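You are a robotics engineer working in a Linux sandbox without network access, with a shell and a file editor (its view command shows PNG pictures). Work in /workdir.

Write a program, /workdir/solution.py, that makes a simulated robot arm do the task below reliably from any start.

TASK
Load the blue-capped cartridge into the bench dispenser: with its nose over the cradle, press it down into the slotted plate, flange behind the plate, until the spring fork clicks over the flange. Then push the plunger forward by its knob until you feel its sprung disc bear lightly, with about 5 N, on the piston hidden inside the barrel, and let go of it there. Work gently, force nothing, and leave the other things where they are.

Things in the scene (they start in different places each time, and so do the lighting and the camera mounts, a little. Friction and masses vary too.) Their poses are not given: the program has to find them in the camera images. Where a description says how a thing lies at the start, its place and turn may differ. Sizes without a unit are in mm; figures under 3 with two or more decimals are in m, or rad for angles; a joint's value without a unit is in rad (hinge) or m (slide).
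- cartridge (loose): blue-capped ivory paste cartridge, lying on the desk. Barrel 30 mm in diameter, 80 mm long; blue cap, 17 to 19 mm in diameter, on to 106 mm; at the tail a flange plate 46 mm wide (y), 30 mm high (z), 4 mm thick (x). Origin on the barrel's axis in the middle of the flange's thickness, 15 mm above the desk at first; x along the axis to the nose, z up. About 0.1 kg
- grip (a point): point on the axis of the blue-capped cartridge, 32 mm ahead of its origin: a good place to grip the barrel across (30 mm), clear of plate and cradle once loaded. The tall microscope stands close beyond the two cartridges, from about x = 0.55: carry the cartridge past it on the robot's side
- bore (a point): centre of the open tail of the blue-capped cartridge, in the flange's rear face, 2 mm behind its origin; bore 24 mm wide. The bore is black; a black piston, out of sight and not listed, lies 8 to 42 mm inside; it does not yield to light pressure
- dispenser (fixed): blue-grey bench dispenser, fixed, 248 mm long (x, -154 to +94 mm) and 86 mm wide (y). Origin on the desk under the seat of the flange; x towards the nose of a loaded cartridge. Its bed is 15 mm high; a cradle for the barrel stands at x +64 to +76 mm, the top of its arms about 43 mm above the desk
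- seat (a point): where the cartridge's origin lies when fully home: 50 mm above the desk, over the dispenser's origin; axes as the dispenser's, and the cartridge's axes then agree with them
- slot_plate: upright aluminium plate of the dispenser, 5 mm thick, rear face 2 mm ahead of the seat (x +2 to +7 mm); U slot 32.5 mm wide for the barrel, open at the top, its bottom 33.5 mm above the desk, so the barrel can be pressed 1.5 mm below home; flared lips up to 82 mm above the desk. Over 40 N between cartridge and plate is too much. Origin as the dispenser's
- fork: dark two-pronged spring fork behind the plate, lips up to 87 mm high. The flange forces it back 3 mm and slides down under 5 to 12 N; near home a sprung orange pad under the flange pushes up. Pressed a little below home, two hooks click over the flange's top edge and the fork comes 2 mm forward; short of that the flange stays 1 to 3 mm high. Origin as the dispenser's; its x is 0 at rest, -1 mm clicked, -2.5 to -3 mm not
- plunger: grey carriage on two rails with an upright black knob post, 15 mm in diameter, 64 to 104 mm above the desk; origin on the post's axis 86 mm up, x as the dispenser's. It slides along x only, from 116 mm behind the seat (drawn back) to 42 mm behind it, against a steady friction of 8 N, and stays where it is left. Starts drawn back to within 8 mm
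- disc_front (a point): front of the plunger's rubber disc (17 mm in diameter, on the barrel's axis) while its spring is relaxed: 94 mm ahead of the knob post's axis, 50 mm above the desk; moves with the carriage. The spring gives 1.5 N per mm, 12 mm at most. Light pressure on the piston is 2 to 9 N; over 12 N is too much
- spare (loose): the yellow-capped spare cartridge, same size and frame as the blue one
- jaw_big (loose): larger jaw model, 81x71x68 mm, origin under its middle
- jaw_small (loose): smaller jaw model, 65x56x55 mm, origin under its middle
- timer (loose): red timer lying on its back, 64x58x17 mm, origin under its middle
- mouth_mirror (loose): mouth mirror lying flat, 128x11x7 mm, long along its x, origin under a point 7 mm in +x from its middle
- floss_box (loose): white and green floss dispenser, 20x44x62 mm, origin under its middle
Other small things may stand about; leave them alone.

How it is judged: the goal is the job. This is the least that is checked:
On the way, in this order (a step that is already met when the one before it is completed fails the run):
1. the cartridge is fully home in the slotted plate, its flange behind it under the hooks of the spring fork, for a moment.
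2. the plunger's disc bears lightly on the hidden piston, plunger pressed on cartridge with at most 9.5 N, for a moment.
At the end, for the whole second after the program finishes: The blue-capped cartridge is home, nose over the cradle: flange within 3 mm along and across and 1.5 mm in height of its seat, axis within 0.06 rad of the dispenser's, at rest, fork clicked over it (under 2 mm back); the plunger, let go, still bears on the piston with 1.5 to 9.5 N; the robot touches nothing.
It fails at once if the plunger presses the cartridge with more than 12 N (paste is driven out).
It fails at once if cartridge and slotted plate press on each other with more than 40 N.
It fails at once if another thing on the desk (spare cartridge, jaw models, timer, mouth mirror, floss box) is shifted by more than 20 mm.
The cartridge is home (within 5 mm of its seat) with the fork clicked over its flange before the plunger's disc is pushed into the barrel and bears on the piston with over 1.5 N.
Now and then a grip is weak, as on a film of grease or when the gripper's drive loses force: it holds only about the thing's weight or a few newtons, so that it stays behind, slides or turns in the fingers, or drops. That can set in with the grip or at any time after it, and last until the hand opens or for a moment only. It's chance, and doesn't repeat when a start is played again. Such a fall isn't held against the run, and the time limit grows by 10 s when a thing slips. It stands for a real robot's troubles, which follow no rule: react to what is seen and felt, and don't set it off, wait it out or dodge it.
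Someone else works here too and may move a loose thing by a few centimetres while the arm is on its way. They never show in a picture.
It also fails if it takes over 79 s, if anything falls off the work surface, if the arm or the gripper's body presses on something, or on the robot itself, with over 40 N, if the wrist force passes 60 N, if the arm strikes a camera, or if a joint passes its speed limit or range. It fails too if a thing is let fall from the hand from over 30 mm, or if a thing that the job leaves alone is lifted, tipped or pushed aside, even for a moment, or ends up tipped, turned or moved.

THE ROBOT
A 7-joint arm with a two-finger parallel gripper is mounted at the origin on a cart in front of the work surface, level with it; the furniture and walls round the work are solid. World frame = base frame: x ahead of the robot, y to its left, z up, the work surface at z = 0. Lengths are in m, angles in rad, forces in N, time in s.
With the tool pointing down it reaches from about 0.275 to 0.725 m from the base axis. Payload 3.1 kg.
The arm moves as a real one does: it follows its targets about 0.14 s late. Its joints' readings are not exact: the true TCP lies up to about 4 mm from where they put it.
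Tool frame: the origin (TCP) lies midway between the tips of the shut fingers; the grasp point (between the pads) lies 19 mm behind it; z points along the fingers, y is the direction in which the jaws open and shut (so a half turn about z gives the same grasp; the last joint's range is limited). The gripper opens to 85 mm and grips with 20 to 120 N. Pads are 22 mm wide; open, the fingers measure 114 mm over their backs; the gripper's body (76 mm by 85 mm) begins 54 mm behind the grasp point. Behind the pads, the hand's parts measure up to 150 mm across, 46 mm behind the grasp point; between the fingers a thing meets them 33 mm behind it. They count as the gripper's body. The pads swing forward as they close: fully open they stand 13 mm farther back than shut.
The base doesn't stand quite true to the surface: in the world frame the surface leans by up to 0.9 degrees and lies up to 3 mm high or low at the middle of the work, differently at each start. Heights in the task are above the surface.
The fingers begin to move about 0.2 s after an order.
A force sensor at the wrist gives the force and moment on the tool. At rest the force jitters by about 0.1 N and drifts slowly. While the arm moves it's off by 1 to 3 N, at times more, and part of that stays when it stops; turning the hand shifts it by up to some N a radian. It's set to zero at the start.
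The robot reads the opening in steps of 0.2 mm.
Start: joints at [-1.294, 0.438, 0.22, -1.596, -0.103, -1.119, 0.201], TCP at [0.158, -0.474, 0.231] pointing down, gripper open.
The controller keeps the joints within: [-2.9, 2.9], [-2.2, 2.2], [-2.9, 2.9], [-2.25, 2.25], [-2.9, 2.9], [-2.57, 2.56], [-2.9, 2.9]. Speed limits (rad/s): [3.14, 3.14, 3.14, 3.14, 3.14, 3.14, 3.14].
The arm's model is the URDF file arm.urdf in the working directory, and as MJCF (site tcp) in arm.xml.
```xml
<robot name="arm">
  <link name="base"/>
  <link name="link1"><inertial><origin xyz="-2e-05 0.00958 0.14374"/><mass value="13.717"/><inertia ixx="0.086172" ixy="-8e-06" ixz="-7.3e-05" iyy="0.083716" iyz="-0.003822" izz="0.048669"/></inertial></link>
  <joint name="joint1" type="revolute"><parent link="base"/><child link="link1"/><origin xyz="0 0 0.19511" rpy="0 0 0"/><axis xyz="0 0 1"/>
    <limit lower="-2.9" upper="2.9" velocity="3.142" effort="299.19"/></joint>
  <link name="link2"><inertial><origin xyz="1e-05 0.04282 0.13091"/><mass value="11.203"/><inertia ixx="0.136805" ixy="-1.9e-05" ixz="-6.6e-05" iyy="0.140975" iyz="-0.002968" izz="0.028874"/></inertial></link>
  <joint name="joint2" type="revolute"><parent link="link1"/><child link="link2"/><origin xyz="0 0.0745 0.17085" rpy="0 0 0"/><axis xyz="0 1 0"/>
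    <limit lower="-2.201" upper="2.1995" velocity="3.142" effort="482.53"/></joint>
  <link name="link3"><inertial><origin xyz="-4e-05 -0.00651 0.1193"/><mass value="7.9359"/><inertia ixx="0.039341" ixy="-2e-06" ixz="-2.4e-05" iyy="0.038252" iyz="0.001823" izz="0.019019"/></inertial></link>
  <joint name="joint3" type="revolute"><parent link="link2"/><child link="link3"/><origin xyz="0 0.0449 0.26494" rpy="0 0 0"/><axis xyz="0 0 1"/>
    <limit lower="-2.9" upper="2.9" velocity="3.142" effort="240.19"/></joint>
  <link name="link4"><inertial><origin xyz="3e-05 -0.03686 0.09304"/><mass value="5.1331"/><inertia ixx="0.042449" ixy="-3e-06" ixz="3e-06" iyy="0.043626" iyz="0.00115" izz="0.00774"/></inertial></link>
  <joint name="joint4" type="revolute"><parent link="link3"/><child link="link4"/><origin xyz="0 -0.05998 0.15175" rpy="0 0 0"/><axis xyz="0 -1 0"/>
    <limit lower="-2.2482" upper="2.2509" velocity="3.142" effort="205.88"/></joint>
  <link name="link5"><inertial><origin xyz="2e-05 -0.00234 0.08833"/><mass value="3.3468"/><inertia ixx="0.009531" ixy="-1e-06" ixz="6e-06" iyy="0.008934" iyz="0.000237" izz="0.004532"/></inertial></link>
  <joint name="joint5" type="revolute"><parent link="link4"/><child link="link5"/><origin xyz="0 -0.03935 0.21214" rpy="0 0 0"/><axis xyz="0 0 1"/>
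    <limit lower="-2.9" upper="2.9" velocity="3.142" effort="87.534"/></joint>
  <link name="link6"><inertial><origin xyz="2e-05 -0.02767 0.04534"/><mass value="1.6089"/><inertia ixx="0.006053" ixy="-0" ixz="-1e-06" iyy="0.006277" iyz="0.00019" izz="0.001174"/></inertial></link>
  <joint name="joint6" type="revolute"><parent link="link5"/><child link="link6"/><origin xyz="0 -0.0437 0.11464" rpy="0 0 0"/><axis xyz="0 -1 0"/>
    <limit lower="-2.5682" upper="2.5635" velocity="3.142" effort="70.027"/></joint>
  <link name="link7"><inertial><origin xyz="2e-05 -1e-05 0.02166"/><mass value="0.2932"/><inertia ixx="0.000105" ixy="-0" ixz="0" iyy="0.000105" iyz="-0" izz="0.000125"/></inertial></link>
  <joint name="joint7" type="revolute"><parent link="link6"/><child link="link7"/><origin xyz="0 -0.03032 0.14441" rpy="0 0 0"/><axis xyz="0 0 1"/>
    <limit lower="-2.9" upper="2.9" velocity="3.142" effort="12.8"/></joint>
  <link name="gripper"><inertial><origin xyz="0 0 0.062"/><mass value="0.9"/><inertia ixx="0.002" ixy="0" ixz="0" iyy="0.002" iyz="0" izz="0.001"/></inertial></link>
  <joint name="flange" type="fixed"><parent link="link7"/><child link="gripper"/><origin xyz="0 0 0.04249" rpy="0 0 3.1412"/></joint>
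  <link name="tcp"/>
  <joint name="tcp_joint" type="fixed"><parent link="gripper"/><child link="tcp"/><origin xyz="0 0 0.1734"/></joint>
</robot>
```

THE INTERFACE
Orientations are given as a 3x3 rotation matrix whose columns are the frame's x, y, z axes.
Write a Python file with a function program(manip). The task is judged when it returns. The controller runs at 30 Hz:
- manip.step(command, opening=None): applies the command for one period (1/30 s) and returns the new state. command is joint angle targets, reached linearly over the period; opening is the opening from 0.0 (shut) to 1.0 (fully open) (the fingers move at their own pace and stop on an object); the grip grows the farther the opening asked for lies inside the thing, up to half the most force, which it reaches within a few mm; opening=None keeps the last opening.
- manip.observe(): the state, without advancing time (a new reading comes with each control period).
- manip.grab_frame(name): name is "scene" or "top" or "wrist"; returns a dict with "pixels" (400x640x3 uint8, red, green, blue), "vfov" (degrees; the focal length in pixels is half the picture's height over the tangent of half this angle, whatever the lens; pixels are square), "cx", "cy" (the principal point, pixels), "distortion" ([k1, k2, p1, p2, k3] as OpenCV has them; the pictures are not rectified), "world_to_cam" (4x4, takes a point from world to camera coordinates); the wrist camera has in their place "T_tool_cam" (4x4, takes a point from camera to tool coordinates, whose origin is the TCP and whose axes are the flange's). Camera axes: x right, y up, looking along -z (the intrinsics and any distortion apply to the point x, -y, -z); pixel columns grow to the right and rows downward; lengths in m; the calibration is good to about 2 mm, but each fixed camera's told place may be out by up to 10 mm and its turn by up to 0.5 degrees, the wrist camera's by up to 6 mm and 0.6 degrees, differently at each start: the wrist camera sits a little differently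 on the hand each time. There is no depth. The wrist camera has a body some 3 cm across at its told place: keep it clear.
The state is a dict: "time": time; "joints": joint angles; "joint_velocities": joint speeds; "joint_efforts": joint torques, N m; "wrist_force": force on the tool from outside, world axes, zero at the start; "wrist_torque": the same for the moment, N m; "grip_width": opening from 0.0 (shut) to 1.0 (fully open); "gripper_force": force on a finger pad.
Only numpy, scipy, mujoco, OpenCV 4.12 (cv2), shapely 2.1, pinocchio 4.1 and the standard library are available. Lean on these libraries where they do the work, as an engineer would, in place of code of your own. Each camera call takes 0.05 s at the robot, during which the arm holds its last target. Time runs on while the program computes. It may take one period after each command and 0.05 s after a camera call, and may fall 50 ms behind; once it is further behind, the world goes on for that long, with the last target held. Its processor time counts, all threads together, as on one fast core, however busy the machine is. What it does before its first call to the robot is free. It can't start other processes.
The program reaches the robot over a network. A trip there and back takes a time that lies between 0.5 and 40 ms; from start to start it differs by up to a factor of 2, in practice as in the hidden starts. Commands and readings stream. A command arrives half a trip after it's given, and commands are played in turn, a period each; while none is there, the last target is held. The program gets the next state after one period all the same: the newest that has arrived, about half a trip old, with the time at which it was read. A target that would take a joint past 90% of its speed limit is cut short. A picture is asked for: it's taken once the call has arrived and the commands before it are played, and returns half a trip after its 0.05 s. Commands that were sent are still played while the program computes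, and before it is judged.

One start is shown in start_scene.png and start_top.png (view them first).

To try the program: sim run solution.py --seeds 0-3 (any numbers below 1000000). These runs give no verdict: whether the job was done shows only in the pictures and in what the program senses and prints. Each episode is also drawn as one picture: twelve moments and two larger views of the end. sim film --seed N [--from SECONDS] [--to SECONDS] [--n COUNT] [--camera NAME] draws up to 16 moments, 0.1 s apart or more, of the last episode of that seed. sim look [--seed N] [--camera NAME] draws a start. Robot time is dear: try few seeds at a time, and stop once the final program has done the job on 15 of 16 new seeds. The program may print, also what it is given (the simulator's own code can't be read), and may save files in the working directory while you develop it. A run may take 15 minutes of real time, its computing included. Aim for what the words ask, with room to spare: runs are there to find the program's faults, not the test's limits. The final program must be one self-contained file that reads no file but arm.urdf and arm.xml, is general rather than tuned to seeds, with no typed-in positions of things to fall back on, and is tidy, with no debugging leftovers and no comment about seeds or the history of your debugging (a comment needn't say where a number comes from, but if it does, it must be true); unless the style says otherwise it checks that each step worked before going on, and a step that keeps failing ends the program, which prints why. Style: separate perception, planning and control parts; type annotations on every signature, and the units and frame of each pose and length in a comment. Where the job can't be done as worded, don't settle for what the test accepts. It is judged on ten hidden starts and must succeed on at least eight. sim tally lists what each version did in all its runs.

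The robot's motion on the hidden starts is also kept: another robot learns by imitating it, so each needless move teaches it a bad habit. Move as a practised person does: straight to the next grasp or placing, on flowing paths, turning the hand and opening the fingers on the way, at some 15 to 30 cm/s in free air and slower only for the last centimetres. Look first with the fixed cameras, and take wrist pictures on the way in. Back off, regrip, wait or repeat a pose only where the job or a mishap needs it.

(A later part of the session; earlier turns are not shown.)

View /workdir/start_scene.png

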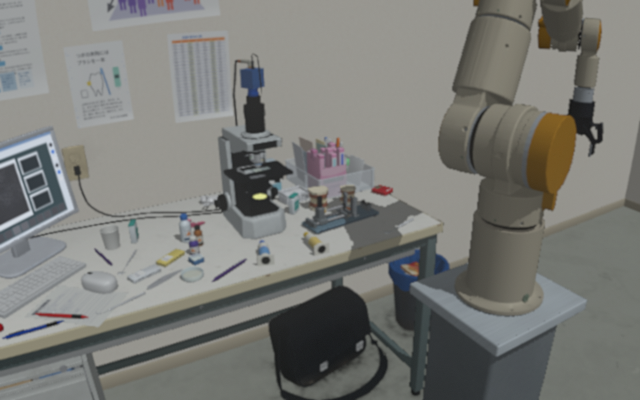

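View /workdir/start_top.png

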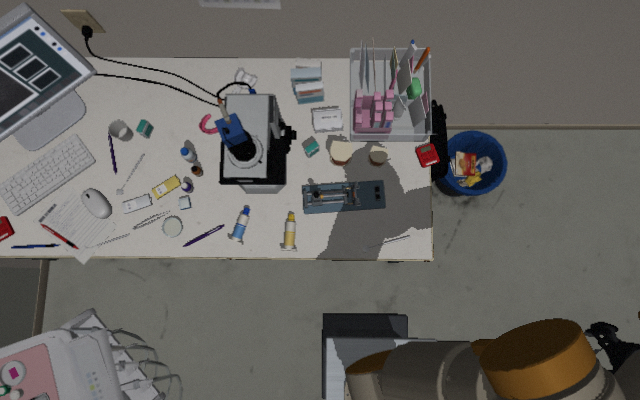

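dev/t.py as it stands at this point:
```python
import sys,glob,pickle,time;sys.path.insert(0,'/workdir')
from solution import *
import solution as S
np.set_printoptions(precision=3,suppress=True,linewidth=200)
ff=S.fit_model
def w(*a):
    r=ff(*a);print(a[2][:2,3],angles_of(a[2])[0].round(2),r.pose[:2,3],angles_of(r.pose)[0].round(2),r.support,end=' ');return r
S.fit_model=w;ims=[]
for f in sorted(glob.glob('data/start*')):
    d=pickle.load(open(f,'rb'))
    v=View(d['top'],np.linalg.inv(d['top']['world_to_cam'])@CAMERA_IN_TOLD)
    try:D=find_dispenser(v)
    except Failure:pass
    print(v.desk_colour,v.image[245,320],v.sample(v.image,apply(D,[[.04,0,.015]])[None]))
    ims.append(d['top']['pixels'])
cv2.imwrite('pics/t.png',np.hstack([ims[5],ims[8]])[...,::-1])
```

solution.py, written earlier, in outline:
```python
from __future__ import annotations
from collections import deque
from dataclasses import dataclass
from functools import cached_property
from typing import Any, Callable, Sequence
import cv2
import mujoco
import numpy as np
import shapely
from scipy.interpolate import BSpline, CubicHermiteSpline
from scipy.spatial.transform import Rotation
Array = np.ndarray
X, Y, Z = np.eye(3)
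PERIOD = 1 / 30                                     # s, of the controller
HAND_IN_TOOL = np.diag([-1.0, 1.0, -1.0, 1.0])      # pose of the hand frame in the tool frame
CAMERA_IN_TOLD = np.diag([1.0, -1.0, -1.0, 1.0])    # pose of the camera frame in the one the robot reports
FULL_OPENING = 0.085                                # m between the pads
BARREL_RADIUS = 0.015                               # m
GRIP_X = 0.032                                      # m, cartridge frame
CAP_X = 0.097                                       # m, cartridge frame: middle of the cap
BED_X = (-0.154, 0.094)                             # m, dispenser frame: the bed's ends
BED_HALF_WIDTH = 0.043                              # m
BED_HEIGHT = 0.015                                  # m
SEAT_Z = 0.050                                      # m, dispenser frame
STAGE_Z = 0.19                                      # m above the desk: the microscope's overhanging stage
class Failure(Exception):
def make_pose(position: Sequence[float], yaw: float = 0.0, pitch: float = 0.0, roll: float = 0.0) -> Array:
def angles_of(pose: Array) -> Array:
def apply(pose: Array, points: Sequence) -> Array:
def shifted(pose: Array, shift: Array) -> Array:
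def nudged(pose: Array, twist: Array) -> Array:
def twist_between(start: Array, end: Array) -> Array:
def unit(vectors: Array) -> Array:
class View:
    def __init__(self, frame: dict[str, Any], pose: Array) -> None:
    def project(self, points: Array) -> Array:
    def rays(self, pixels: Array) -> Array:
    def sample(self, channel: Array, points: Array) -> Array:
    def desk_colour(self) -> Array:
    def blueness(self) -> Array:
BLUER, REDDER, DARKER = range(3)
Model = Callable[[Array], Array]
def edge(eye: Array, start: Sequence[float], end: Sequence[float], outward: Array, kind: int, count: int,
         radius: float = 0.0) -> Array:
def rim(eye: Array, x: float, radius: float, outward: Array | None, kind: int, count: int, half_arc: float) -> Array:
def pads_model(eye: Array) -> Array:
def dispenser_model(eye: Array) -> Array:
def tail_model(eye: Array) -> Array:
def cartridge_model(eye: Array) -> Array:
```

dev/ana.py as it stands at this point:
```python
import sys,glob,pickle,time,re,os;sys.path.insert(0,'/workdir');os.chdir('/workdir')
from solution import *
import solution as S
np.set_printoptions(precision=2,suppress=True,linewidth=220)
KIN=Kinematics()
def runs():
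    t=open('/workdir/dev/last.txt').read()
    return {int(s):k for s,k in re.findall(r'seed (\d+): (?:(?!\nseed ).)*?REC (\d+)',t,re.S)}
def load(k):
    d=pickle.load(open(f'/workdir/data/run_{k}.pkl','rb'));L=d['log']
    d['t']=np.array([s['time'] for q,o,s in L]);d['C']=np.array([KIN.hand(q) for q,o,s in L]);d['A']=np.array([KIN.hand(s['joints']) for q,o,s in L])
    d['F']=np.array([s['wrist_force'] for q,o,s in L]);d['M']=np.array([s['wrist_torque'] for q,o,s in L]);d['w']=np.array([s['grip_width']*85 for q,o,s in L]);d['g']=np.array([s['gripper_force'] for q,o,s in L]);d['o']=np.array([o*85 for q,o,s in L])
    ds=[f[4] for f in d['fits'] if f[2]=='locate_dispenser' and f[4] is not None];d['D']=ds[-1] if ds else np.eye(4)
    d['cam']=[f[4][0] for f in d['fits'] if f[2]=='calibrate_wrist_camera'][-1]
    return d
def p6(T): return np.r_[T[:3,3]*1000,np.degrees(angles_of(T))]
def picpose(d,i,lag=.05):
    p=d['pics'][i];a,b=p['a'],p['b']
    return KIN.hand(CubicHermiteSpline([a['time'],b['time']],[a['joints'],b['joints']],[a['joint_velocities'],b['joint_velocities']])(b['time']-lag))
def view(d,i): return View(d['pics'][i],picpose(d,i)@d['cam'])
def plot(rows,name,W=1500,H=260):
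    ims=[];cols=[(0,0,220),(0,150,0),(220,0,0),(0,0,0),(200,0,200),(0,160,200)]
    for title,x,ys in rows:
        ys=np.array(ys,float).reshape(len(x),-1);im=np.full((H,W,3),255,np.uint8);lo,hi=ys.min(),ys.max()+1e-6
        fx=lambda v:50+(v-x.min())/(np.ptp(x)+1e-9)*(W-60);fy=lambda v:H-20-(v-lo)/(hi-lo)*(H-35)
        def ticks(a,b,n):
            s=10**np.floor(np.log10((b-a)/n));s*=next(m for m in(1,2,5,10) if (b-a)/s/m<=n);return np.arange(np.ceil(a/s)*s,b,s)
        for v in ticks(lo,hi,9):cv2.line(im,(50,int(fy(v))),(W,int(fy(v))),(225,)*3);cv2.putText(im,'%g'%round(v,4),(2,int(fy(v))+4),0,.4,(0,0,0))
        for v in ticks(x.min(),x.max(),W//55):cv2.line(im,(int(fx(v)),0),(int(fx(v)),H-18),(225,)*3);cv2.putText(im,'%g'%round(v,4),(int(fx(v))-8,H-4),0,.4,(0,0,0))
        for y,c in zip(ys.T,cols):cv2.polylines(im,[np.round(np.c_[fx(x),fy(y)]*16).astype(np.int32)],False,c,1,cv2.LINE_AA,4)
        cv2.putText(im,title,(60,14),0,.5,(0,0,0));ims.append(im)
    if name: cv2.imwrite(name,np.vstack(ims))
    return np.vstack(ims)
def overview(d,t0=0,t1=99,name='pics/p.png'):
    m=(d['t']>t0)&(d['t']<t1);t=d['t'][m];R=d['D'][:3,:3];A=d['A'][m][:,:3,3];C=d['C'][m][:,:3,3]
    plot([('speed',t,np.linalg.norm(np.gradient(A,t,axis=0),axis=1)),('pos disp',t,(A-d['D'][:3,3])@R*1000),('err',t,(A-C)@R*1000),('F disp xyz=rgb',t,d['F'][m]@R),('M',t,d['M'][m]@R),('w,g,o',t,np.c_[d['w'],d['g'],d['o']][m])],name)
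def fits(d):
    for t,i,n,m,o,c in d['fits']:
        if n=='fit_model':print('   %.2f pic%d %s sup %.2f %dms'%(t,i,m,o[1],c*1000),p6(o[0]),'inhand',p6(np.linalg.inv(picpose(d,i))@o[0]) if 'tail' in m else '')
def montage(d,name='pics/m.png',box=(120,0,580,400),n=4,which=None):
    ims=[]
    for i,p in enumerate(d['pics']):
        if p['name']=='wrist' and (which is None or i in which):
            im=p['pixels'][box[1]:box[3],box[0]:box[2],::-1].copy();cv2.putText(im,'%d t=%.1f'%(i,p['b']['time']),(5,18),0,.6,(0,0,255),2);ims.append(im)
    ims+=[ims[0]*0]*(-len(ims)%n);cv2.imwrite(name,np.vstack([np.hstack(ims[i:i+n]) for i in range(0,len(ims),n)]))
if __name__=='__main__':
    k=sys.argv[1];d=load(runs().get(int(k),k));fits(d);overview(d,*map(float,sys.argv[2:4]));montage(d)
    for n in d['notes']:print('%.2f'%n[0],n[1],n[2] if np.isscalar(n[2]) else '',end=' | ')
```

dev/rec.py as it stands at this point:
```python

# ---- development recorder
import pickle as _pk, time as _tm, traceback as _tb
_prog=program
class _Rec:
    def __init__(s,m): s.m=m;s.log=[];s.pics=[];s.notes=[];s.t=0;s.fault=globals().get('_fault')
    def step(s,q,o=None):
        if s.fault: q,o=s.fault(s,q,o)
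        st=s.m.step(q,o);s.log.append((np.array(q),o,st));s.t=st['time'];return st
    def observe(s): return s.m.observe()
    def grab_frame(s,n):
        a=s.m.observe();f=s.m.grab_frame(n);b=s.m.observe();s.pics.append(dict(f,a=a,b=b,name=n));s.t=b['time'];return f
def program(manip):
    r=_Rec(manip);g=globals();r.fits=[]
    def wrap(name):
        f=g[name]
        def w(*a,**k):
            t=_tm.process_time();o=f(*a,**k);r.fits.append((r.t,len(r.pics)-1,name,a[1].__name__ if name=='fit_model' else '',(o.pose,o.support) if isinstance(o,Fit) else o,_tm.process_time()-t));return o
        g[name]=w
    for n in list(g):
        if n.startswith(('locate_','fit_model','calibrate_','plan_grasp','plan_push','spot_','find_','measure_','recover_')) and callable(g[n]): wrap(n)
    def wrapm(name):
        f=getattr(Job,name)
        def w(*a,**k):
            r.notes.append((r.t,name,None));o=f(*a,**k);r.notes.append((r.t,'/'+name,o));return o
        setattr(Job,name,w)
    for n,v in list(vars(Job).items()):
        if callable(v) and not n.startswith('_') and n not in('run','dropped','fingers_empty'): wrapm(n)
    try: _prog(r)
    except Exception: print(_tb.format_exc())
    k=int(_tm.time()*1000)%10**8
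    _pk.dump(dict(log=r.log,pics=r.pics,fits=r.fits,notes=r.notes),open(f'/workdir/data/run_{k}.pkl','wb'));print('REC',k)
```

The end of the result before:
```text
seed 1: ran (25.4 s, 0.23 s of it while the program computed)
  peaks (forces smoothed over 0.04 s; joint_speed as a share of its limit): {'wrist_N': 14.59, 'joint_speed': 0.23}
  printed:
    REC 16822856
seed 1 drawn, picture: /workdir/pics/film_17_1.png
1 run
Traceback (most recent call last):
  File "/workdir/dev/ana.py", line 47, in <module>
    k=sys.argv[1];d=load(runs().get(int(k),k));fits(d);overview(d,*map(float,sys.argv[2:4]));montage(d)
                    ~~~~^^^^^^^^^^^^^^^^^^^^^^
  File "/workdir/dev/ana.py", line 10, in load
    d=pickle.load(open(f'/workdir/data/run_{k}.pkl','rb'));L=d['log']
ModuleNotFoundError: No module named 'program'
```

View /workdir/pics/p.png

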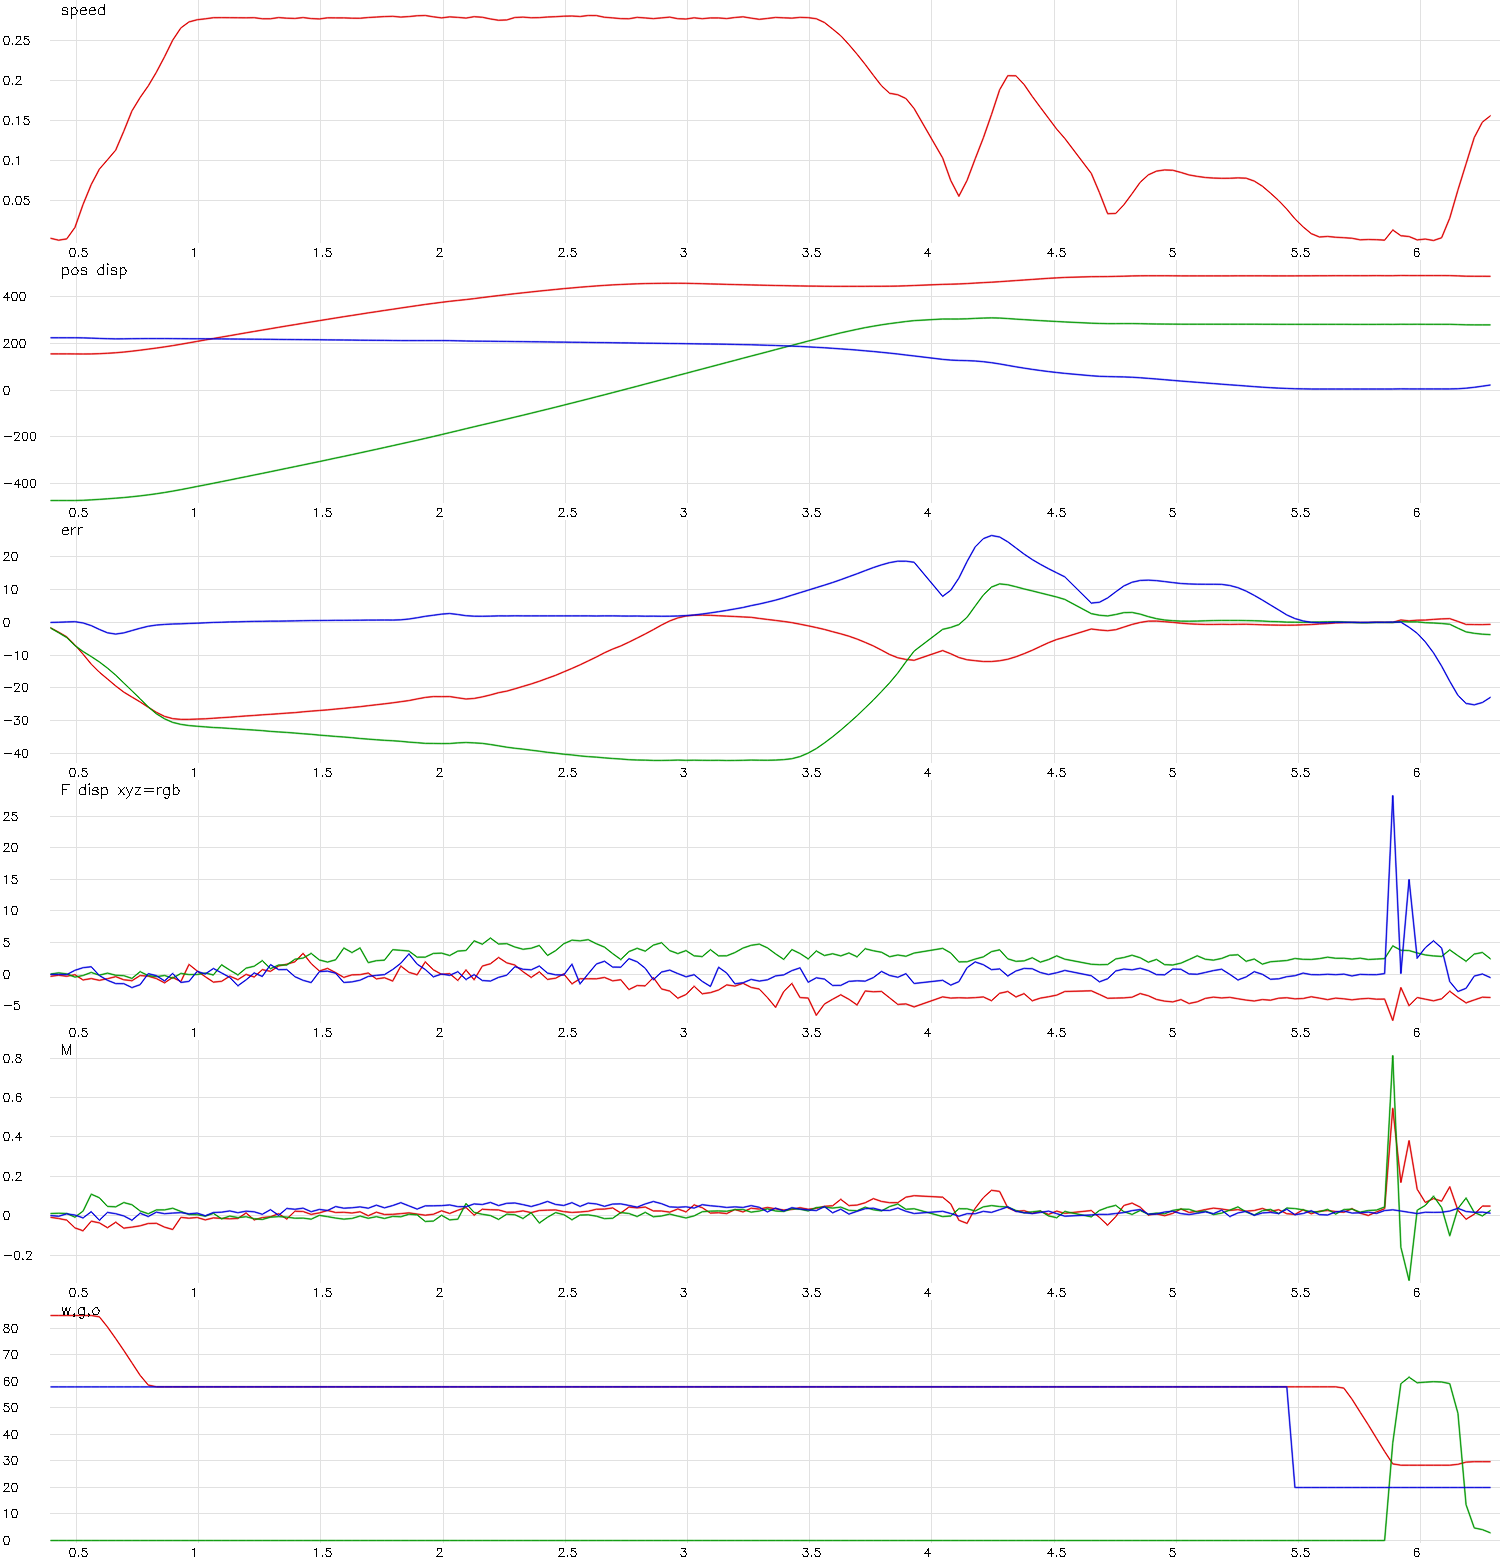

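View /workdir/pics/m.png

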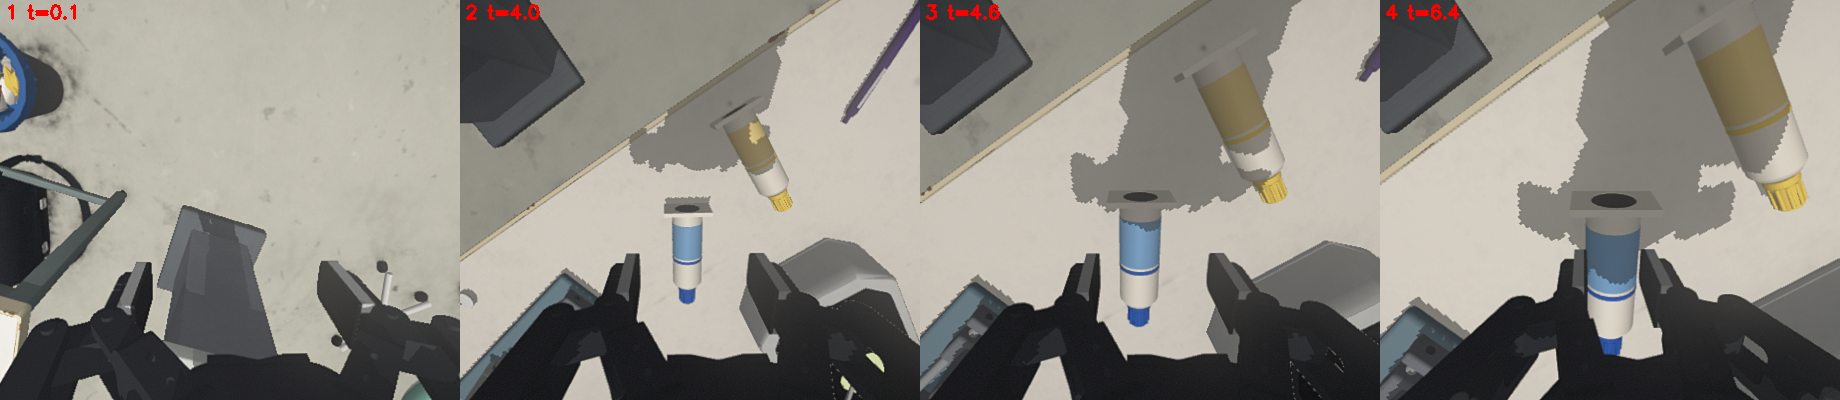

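```bash
cd /workdir; sed -i "s/^import solution as S/import solution as S;sys.modules['program']=S/" dev/ana.py; sed -i "s/r.notes.append((r.t,'\/'+name,o))/r.notes.append((r.t,'\/'+name,o if np.isscalar(o) else None))/" dev/rec.py; python3 dev/ana.py 1 5
```

View /workdir/pics/p.png

View /workdir/pics/m.png

```text
   0.15 pic1 pads_model sup 1.00 28ms [ 3.7  -3.67  3.14  0.27 -0.03 -0.09] inhand 
   0.15 pic1 cartridge_model sup 0.77 7ms [455.   311.51  15.   -31.94   0.     0.  ] inhand 
   0.15 pic1 cartridge_model sup 0.31 8ms [563.24 235.64  15.   147.44  -0.     0.  ] inhand 
   0.15 pic1 dispenser_model sup 1.00 12ms [519.08  19.26  -0.01 -77.19   0.    -0.  ] inhand 
   3.91 pic2 cartridge_model sup 0.98 19ms [464.97 300.63  15.22 -32.03   0.17  -0.  ] inhand 
   4.52 pic3 cartridge_model sup 1.00 13ms [464.3  300.25  17.04 -32.32   0.12  -0.  ] inhand 
   6.30 pic4 tail_model sup 1.00 7ms [462.   298.15  27.93 -32.46  -0.07  -0.45] inhand [-31.98   0.17   9.76  -0.12  -0.3   -0.05]
   7.98 pic5 tail_model sup 1.00 9ms [505.66  74.73 149.62 -76.73  -0.63   0.15] inhand [-31.95   0.22   9.78  -0.13  -0.3   -0.05]
   7.98 pic5 dispenser_model sup 0.54 16ms [528.58   4.1    8.39 -77.41  -1.69  -0.13] inhand 
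   8.89 pic6 tail_model sup 1.00 8ms [529.65   5.67 124.22 -77.4   -2.36  -0.06] inhand [-31.96   0.21   9.77  -0.14  -0.3   -0.05]
   8.89 pic6 dispenser_model sup 0.77 8ms [528.9    5.57   5.74 -77.05  -1.6   -0.1 ] inhand 
   13.29 pic8 cartridge_model sup 0.82 11ms [530.45   5.29  52.52 -77.31  -0.55  -0.09] inhand 
0.15 reach  | 3.83 find_cartridge  | 3.91 /find_cartridge  | 4.44 find_cartridge  | 4.52 /find_cartridge  | 5.32 /reach  | 5.32 grip  | 5.88 /grip  | 5.88 in_slot  | 5.88 /in_slot False | 5.88 carry  | 5.88 move_holding  | 6.30 /move_holding  | 6.30 seat_station  | 6.30 /seat_station  | 6.30 move_holding  | 7.98 /move_holding  | 7.98 sight_dispenser  | 7.98 /sight_dispenser  | 7.98 seat_station  | 7.98 /seat_station  | 7.98 move_holding  | 8.89 /move_holding  | 8.89 sight_dispenser  | 8.89 /sight_dispenser  | 8.89 seat_station  | 8.89 /seat_station  | 9.39 /carry  | 9.39 press  | 9.39 seat_station  | 9.39 /seat_station  | 12.57 /press  | 12.57 release  | 13.29 /release True | 13.29 push_plunger  | 24.00 /push_plunger  |
```

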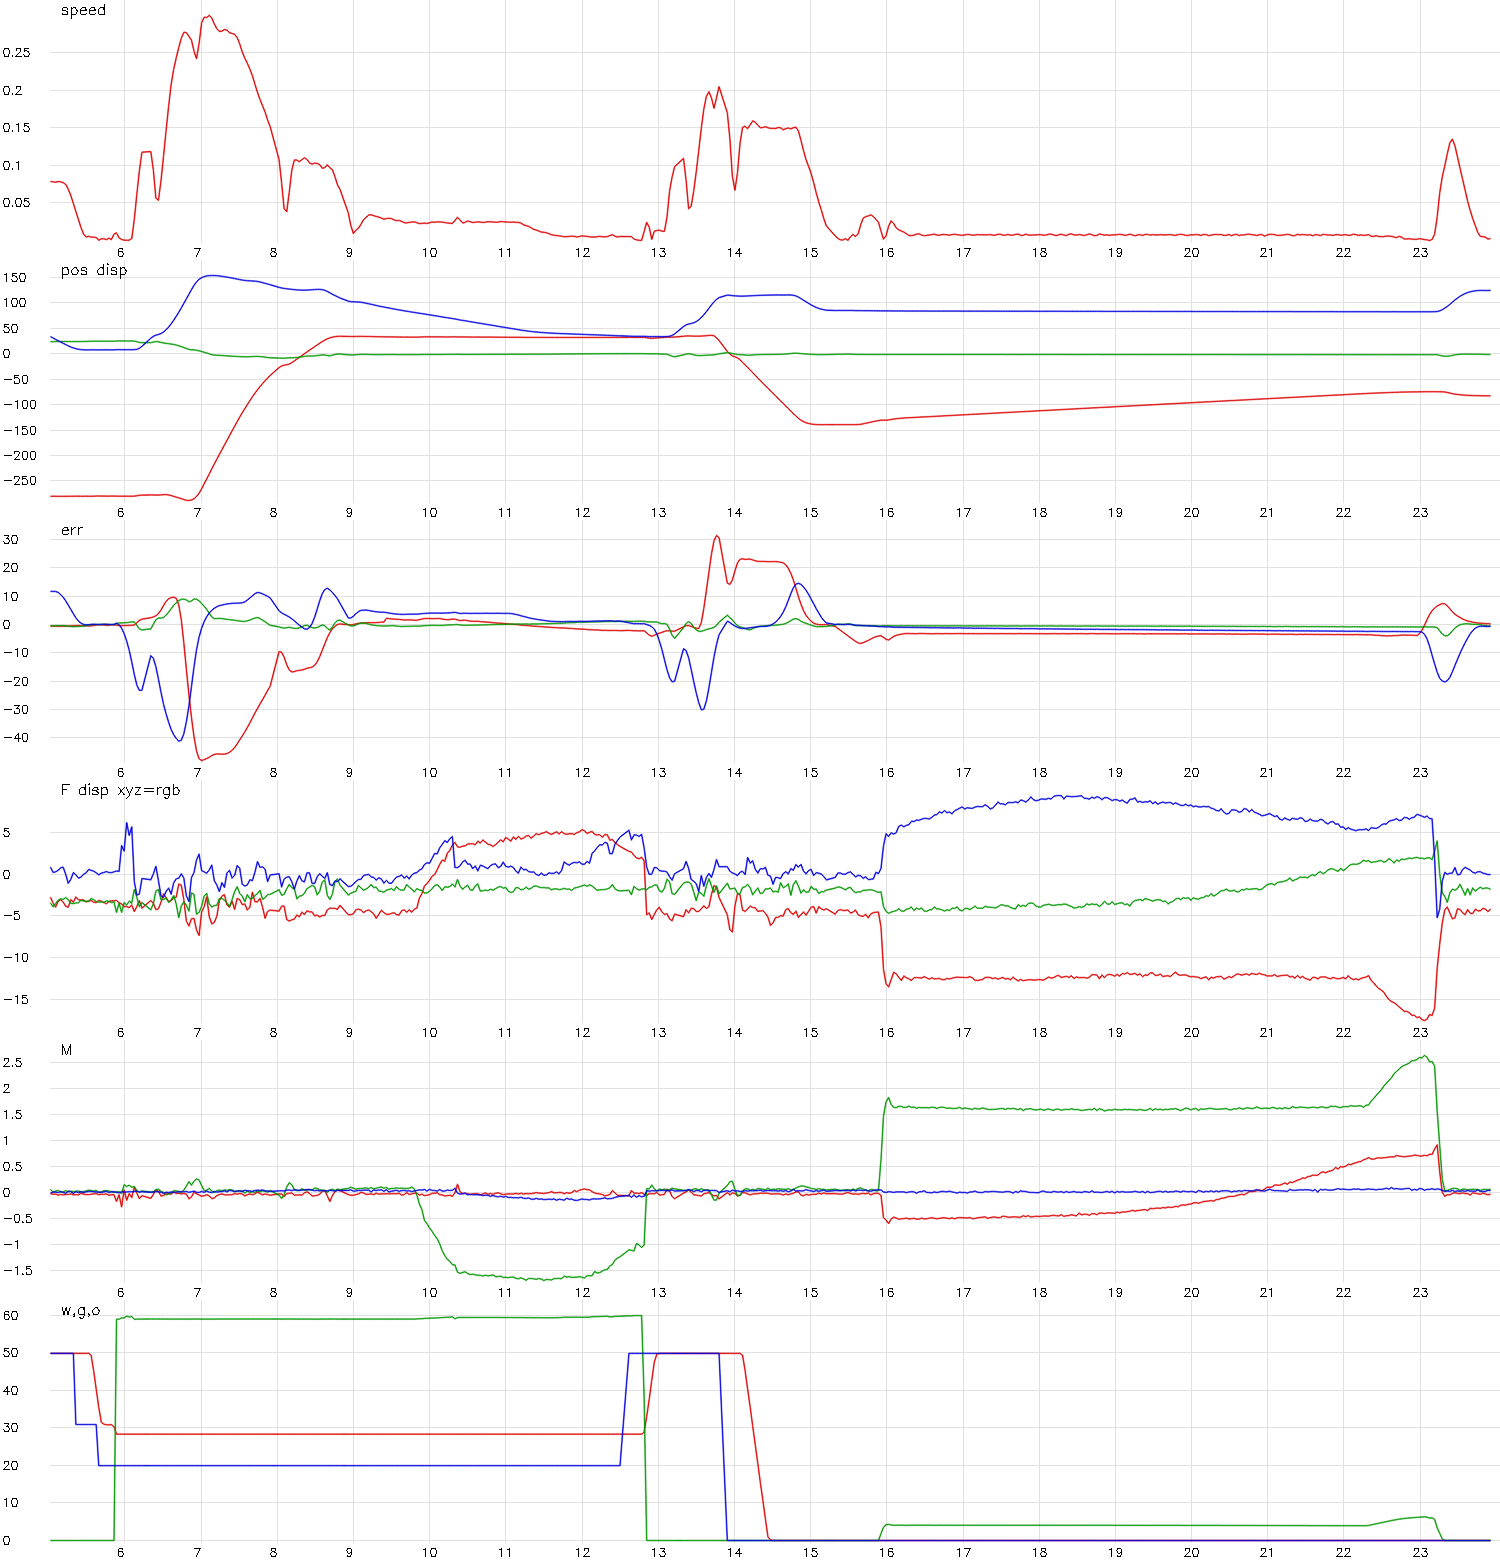

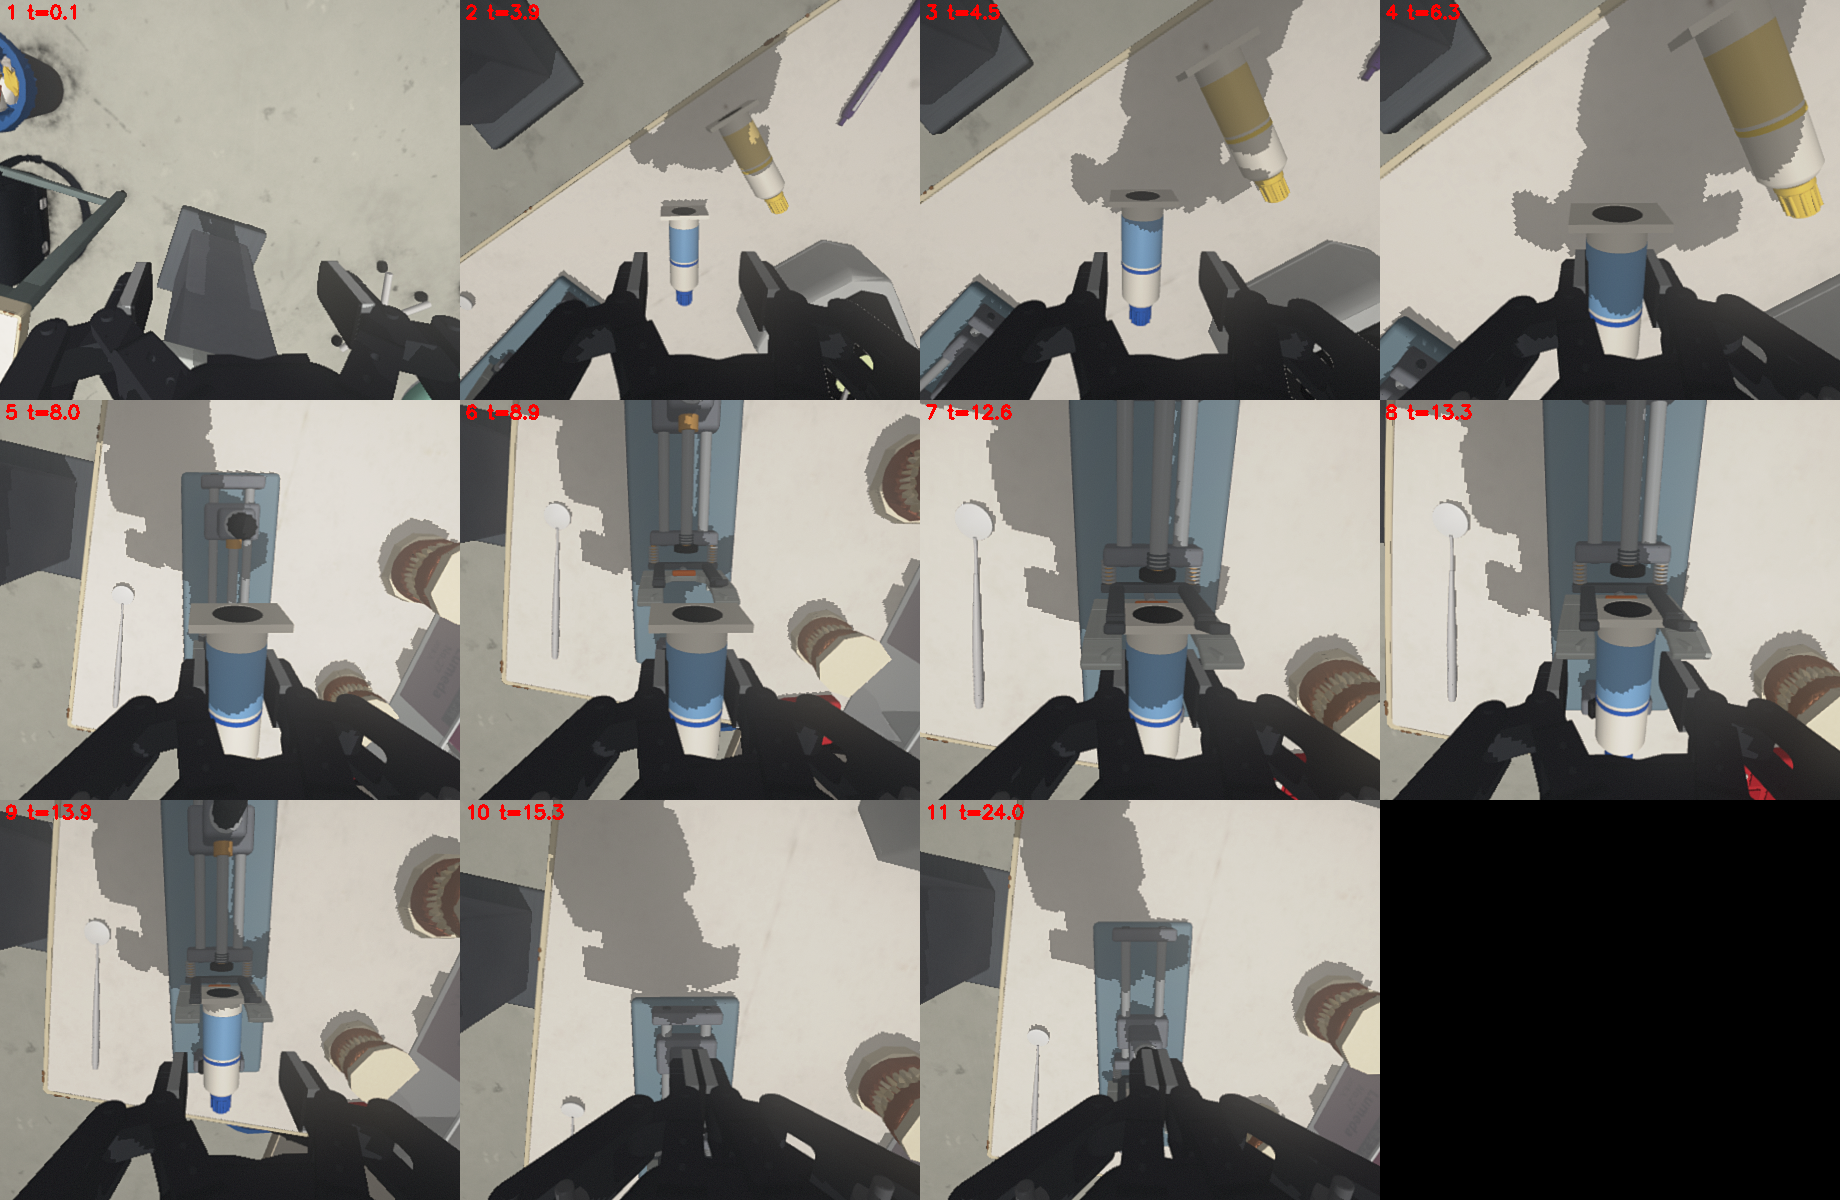

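```bash
cd /workdir; cat > dev/t.py <<'E'
from ana import *
d=load(runs()[1]);tc,po,dq,g=pickle.load(open('data/cal1.pkl','rb'))
log,pics=pickle.load(open('data/survey1.pkl','rb'));w=[p for p in pics if p['name']=='wrist']
def gm(im):return (255*np.clip(im/170,0,1)**.7).astype(np.uint8)
ims=[]
for fr,y0 in((w[3],135),(d['pics'][7],135),(d['pics'][8],135),(d['pics'][9],125)):
    ims.append(cv2.resize(gm(fr['pixels'][y0:y0+140,275:450]),None,fx=5,fy=5,interpolation=cv2.INTER_CUBIC))
cv2.imwrite('pics/t.png',np.vstack([np.hstack(ims[:2]),np.hstack(ims[2:])])[...,::-1])
for fr in (w[1],w[2],w[3]):
    v=View(fr,KIN.hand(fr['b']['joints'])@d['cam']);print(p6(fit_model(v,dispenser_model,po[0],[.01]*3+[.02]*3,(8,4,2,2)).pose))
for fr in (w[15],w[16],w[17]):
    v=View(fr,KIN.hand(fr['b']['joints'])@d['cam']);print(p6(locate_cartridge(v,make_pose([.464,.3,.016],-.56))))
for lag in (.075,.06,.05,.04,.025):
    print(lag,[p6(locate_cartridge(View(d['pics'][i],picpose(d,i,lag)@d['cam']),make_pose([.464,.3,.016],-.56)))[:3] for i in(2,3)])
overview(d,9,13.2)
E
PYTHONPATH=dev python3 dev/t.py
```

View /workdir/pics/t.png

View /workdir/pics/p.png

```text
Traceback (most recent call last):
  File "/workdir/dev/t.py", line 1, in <module>
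    from ana import *
  File "/workdir/dev/ana.py", line 2, in <module>
    from solution import *
  File "/workdir/solution.py", line 18, in <module>
    import cv2
ModuleNotFoundError: No module named 'cv2'
```

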